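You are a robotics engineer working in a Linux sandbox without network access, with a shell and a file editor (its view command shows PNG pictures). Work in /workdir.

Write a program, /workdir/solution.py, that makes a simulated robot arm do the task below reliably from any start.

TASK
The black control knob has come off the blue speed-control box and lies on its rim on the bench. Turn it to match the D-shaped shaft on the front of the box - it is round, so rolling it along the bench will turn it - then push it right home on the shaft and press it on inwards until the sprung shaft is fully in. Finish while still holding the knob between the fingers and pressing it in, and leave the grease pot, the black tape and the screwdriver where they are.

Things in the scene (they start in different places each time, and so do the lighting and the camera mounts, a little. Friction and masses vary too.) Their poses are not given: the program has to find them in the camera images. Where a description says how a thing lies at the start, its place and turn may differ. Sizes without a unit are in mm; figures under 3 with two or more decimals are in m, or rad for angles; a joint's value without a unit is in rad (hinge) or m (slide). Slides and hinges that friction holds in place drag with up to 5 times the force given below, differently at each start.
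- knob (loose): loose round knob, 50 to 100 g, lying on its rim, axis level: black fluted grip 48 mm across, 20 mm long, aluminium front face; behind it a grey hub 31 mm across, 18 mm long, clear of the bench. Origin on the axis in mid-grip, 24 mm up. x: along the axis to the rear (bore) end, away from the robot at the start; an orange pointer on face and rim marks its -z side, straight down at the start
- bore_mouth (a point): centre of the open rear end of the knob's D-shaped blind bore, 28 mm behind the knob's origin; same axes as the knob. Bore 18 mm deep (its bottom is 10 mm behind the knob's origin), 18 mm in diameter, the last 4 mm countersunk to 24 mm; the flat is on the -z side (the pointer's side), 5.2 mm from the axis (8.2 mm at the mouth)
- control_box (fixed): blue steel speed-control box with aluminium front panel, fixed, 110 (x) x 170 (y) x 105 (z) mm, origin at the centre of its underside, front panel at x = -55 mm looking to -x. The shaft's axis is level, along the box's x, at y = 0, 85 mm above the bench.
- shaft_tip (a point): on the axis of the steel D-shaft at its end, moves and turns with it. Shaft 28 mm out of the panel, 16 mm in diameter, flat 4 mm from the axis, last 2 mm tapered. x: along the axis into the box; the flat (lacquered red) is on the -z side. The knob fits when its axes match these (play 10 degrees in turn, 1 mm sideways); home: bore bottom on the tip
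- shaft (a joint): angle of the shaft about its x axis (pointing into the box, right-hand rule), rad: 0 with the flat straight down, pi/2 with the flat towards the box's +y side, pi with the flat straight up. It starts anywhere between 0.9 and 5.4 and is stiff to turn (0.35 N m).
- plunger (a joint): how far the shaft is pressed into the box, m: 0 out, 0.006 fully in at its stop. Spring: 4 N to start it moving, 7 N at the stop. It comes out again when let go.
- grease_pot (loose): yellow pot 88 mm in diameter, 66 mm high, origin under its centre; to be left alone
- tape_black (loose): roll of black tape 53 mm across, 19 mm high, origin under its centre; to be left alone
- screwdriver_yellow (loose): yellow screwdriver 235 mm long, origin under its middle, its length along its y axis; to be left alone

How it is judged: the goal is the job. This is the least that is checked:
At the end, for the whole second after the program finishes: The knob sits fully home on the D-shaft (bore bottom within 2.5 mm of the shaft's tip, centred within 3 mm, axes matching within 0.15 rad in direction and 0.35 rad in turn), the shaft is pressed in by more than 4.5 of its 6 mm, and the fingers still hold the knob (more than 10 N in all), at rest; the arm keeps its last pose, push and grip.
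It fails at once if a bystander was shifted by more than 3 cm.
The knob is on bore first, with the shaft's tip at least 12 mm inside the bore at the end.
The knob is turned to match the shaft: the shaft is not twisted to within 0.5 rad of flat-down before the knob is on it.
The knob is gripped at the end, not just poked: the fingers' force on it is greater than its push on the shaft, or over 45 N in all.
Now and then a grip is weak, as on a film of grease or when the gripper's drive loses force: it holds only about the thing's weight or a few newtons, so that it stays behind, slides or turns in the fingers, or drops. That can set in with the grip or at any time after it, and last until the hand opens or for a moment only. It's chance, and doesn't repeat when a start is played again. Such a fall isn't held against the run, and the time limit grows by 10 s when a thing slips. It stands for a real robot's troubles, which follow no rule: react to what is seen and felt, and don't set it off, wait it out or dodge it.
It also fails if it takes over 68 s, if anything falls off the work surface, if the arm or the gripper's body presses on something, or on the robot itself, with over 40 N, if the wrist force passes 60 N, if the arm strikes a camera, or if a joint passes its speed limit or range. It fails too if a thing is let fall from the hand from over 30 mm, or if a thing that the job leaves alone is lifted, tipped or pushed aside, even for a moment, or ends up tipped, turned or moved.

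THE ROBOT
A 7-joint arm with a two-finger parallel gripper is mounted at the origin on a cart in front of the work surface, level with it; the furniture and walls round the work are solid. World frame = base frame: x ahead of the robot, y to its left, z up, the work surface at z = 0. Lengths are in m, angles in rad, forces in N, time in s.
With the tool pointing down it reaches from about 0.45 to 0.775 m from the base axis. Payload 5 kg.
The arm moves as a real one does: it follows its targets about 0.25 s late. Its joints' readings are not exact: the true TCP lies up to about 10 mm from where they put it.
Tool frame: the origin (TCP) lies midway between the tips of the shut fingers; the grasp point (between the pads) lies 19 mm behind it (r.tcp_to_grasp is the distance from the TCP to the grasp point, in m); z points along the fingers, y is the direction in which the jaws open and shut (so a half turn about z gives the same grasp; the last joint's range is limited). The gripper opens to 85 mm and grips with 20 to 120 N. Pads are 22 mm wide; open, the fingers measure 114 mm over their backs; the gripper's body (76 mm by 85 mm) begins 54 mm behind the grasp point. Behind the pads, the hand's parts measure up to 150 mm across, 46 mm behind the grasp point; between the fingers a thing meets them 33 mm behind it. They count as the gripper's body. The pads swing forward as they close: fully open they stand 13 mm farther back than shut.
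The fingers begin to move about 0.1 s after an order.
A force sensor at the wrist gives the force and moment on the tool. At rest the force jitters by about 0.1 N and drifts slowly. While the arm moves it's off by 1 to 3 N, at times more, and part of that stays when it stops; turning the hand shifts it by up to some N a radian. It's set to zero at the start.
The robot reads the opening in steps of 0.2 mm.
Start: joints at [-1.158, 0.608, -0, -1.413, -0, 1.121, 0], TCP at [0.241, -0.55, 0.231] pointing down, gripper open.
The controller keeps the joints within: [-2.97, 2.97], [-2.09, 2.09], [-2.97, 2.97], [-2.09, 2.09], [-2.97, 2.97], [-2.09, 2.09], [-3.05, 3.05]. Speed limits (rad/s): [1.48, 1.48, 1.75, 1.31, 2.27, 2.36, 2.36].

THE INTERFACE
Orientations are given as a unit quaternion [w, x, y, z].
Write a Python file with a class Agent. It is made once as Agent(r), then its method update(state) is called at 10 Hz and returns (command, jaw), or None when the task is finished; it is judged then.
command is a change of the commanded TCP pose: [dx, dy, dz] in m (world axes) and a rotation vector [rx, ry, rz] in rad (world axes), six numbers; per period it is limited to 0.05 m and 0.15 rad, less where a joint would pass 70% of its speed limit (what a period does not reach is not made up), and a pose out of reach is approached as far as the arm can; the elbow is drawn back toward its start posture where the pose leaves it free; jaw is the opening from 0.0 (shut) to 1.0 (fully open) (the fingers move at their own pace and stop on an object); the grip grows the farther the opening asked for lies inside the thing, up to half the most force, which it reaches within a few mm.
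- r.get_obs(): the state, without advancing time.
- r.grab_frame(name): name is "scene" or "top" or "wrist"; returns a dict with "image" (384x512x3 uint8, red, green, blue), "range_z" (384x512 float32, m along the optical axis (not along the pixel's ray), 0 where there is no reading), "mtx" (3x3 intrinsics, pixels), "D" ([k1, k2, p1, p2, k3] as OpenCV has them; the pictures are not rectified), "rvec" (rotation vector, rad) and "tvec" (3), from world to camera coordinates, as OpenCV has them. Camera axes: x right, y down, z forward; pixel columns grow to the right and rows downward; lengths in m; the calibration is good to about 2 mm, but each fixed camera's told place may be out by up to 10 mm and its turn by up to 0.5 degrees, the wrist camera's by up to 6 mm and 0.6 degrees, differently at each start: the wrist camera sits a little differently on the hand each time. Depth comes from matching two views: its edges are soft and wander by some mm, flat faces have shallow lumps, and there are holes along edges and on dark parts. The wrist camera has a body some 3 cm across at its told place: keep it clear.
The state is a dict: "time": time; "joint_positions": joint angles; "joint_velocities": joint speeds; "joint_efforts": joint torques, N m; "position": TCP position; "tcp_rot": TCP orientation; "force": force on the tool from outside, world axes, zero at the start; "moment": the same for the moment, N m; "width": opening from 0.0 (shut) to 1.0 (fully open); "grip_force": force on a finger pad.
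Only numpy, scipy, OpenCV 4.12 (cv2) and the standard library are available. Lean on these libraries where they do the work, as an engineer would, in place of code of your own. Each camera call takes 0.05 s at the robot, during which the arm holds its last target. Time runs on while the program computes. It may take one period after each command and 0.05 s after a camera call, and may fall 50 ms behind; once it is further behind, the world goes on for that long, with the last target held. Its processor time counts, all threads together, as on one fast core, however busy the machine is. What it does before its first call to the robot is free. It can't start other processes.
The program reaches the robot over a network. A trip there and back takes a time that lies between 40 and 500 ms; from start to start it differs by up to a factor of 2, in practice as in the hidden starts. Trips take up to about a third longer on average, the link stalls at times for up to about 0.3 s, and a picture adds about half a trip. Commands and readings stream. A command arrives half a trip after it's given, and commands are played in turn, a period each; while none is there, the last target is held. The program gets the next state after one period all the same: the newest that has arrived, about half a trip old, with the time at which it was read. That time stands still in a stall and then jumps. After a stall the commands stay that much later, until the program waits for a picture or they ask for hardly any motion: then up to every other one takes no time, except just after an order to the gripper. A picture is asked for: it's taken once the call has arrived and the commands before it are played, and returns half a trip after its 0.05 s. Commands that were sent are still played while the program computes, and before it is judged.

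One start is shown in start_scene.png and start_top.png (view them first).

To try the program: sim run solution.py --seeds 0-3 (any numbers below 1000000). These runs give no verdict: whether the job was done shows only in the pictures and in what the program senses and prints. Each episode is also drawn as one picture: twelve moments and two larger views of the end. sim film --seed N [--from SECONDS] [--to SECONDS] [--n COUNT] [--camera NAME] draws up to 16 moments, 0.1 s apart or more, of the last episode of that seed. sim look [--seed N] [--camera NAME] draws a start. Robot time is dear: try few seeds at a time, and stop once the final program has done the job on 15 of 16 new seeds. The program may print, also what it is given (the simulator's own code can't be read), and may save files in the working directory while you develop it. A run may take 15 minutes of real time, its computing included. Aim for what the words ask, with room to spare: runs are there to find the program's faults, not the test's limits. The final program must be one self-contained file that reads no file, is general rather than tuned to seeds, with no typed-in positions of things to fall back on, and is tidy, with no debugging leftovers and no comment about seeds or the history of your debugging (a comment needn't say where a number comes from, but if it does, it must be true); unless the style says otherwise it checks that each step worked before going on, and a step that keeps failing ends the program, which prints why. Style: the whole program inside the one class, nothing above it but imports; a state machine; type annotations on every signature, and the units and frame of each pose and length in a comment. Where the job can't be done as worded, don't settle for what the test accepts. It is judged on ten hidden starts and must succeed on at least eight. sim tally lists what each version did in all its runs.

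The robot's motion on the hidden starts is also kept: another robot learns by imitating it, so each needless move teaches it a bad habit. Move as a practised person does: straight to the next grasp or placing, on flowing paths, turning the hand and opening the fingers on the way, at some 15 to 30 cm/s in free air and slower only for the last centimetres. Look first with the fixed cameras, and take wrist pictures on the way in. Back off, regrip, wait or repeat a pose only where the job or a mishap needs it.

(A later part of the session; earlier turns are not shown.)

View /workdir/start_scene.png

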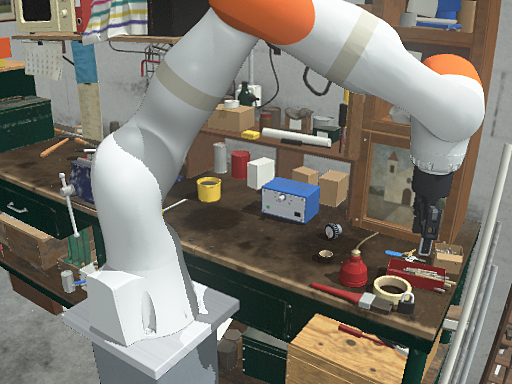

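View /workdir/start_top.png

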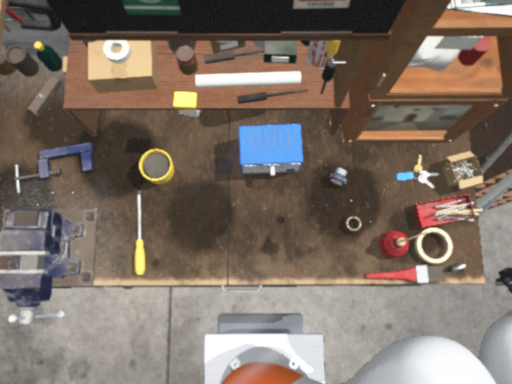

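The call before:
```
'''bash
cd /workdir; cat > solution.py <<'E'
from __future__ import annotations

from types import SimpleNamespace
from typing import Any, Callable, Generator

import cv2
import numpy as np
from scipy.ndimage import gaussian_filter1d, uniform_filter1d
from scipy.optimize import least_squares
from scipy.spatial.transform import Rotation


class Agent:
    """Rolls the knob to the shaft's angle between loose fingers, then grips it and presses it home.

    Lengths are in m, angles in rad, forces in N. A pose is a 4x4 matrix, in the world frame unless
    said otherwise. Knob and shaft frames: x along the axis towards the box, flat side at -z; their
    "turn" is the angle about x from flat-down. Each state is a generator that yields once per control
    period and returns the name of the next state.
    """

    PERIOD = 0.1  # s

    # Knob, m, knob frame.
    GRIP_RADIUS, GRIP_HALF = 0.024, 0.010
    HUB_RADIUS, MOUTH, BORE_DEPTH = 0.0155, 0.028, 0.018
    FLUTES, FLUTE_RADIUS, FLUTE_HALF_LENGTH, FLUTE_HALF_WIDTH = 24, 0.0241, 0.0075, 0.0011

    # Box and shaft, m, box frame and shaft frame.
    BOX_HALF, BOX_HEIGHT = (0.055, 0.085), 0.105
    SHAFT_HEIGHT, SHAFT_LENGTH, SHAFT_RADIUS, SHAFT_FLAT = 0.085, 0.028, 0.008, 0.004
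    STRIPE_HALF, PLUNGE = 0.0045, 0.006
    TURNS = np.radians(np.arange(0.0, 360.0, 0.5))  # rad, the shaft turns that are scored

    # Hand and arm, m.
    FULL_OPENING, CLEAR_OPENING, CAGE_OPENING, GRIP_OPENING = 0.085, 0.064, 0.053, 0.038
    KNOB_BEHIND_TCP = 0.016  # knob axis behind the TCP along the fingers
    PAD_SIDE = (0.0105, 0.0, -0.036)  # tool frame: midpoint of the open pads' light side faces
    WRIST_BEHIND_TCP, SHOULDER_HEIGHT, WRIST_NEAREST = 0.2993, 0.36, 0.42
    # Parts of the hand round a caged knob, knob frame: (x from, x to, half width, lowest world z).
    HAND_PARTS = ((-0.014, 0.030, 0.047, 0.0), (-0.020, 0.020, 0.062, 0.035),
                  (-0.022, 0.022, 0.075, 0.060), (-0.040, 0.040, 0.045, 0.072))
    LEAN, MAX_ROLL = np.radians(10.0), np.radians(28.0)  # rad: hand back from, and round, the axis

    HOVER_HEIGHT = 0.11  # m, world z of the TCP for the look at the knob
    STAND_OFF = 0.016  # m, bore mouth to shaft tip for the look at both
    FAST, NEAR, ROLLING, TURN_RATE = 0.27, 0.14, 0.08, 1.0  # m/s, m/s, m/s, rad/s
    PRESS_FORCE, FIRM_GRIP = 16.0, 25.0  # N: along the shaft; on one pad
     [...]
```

View /workdir/t.png

```text
0 0.11 [ 0.5655 -0.0239  0.085 ] -14.8 [0.4425 0.2239] 43.0 [-2.4718  1.896  -5.3787] 32140 [51, 99, 74]
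1 0.10 [0.5574 0.0829 0.085 ] 13.1 [ 0.2961 -0.4166] -3.0 [-1.5668 -4.3036 -4.7509] 31997 [0, 22, 22]
2 0.09 [ 0.5352 -0.0647  0.085 ] 3.0 [ 0.4552 -0.0318] -5.0 [ 1.4436 -0.0474 -6.4582] 31214 [48, 48, 48]
3 0.09 [ 0.5596 -0.0217  0.085 ] -11.4 [0.5553 0.1007] 18.0 [-4.2246  0.6256 -3.6139] 30436 [6, 6, 0]
4 0.10 [0.5762 0.0219 0.085 ] -13.0 [ 0.4474 -0.0342] 20.0 [ 1.8089 -0.2326  0.5062] 30379 [-1000, 85, 81]
5 0.10 [0.577  0.0683 0.085 ] -6.4 [ 0.5179 -0.0997] -2.0 [ 5.1274  1.1662 -2.1027] 29613 [42, 57, 57]
6 0.10 [ 0.5634 -0.0287  0.085 ] -3.4 [0.4271 0.01  ] 9.0 [ 1.0447  1.5417 -7.    ] 31567 [0, 26, 26]
7 0.10 [0.5668 0.0933 0.085 ] -8.3 [0.4402 0.1994] 18.0 [ 0.636  -2.0887 -4.5904] 31927 [29, 74, 61]
8 0.10 [0.5553 0.0811 0.085 ] 7.9 [ 0.4941 -0.0457] 8.0 [-0.8139 -2.494  -5.3577] 32790 [7, 75, 75]
9 0.11 [ 0.5901 -0.0579  0.085 ] 13.1 [0.5695 0.1613] 17.0 [ 0.7751  2.1193 -5.7876] 31793 [6, 6, 0]
10 0.10 [ 0.5757 -0.044   0.085 ] -7.2 [ 0.4082 -0.1403] 12.0 [-2.6133 -4.0076 -0.9562] 29336 [-1000, 93, 49]
11 0.10 [0.5297 0.0201 0.085 ] -13.3 [0.4508 0.041 ] 18.0 [-3.7235  1.0887 -3.2955] 32922 [0, 0, 0]
12 0.10 [0.5478 0.1097 0.085 ] -10.2 [0.6349 0.2924] 94.0 [ 2.5276 -0.3899 -7.    ] 31535 [0, 0, 0]
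13 0.11 [0.5796 0.087  0.085 ] -7.3 [0.4569 0.1726] -7.0 [ 0.0545  2.6617 -5.7756] 31186 [9, 9, 0]
14 0.10 [ 0.5672 -0.0328  0.085 ] 10.9 [0.5151 0.1369] 33.0 [-2.5194  1.3022 -3.8494] 32991 [0, 0, 0]
15 0.11 [0.5659 0.0888 0.085 ] -13.6 [ 0.5214 -0.1197] -5.0 [ 1.9938 -5.5771 -7.    ] 33797 [11, 55, 55]
16 0.11 [ 0.5578 -0.0146  0.085 ] -4.5 [ 0.4229 -0.0647] 5.0 [-2.2205 -1.3733 -6.8542] 31277 [30, 99, 99]
17 0.10 [ 0.5695 -0.0566  0.085 ] -3.6 [ 0.5055 -0.0418] -19.0 [ 4.278  -1.3008 -7.    ] 31801 [34, 34, 34]
18 0.10 [0.553  0.0695 0.085 ] -11.9 [0.545  0.2966] -51.0 [-2.3195  0.6549 -7.    ] 30780 [0, 0, 0]
19 0.11 [0.5591 0.1155 0.085 ] -12.4 [0.4425 0.1769] 3.0 [-1.1117 -3.2529 -3.9946] 31676 [68, 85, -1000]
[-0.1948 -0.6006 -4.863 ] [2.523  2.3025 2.1111]
```

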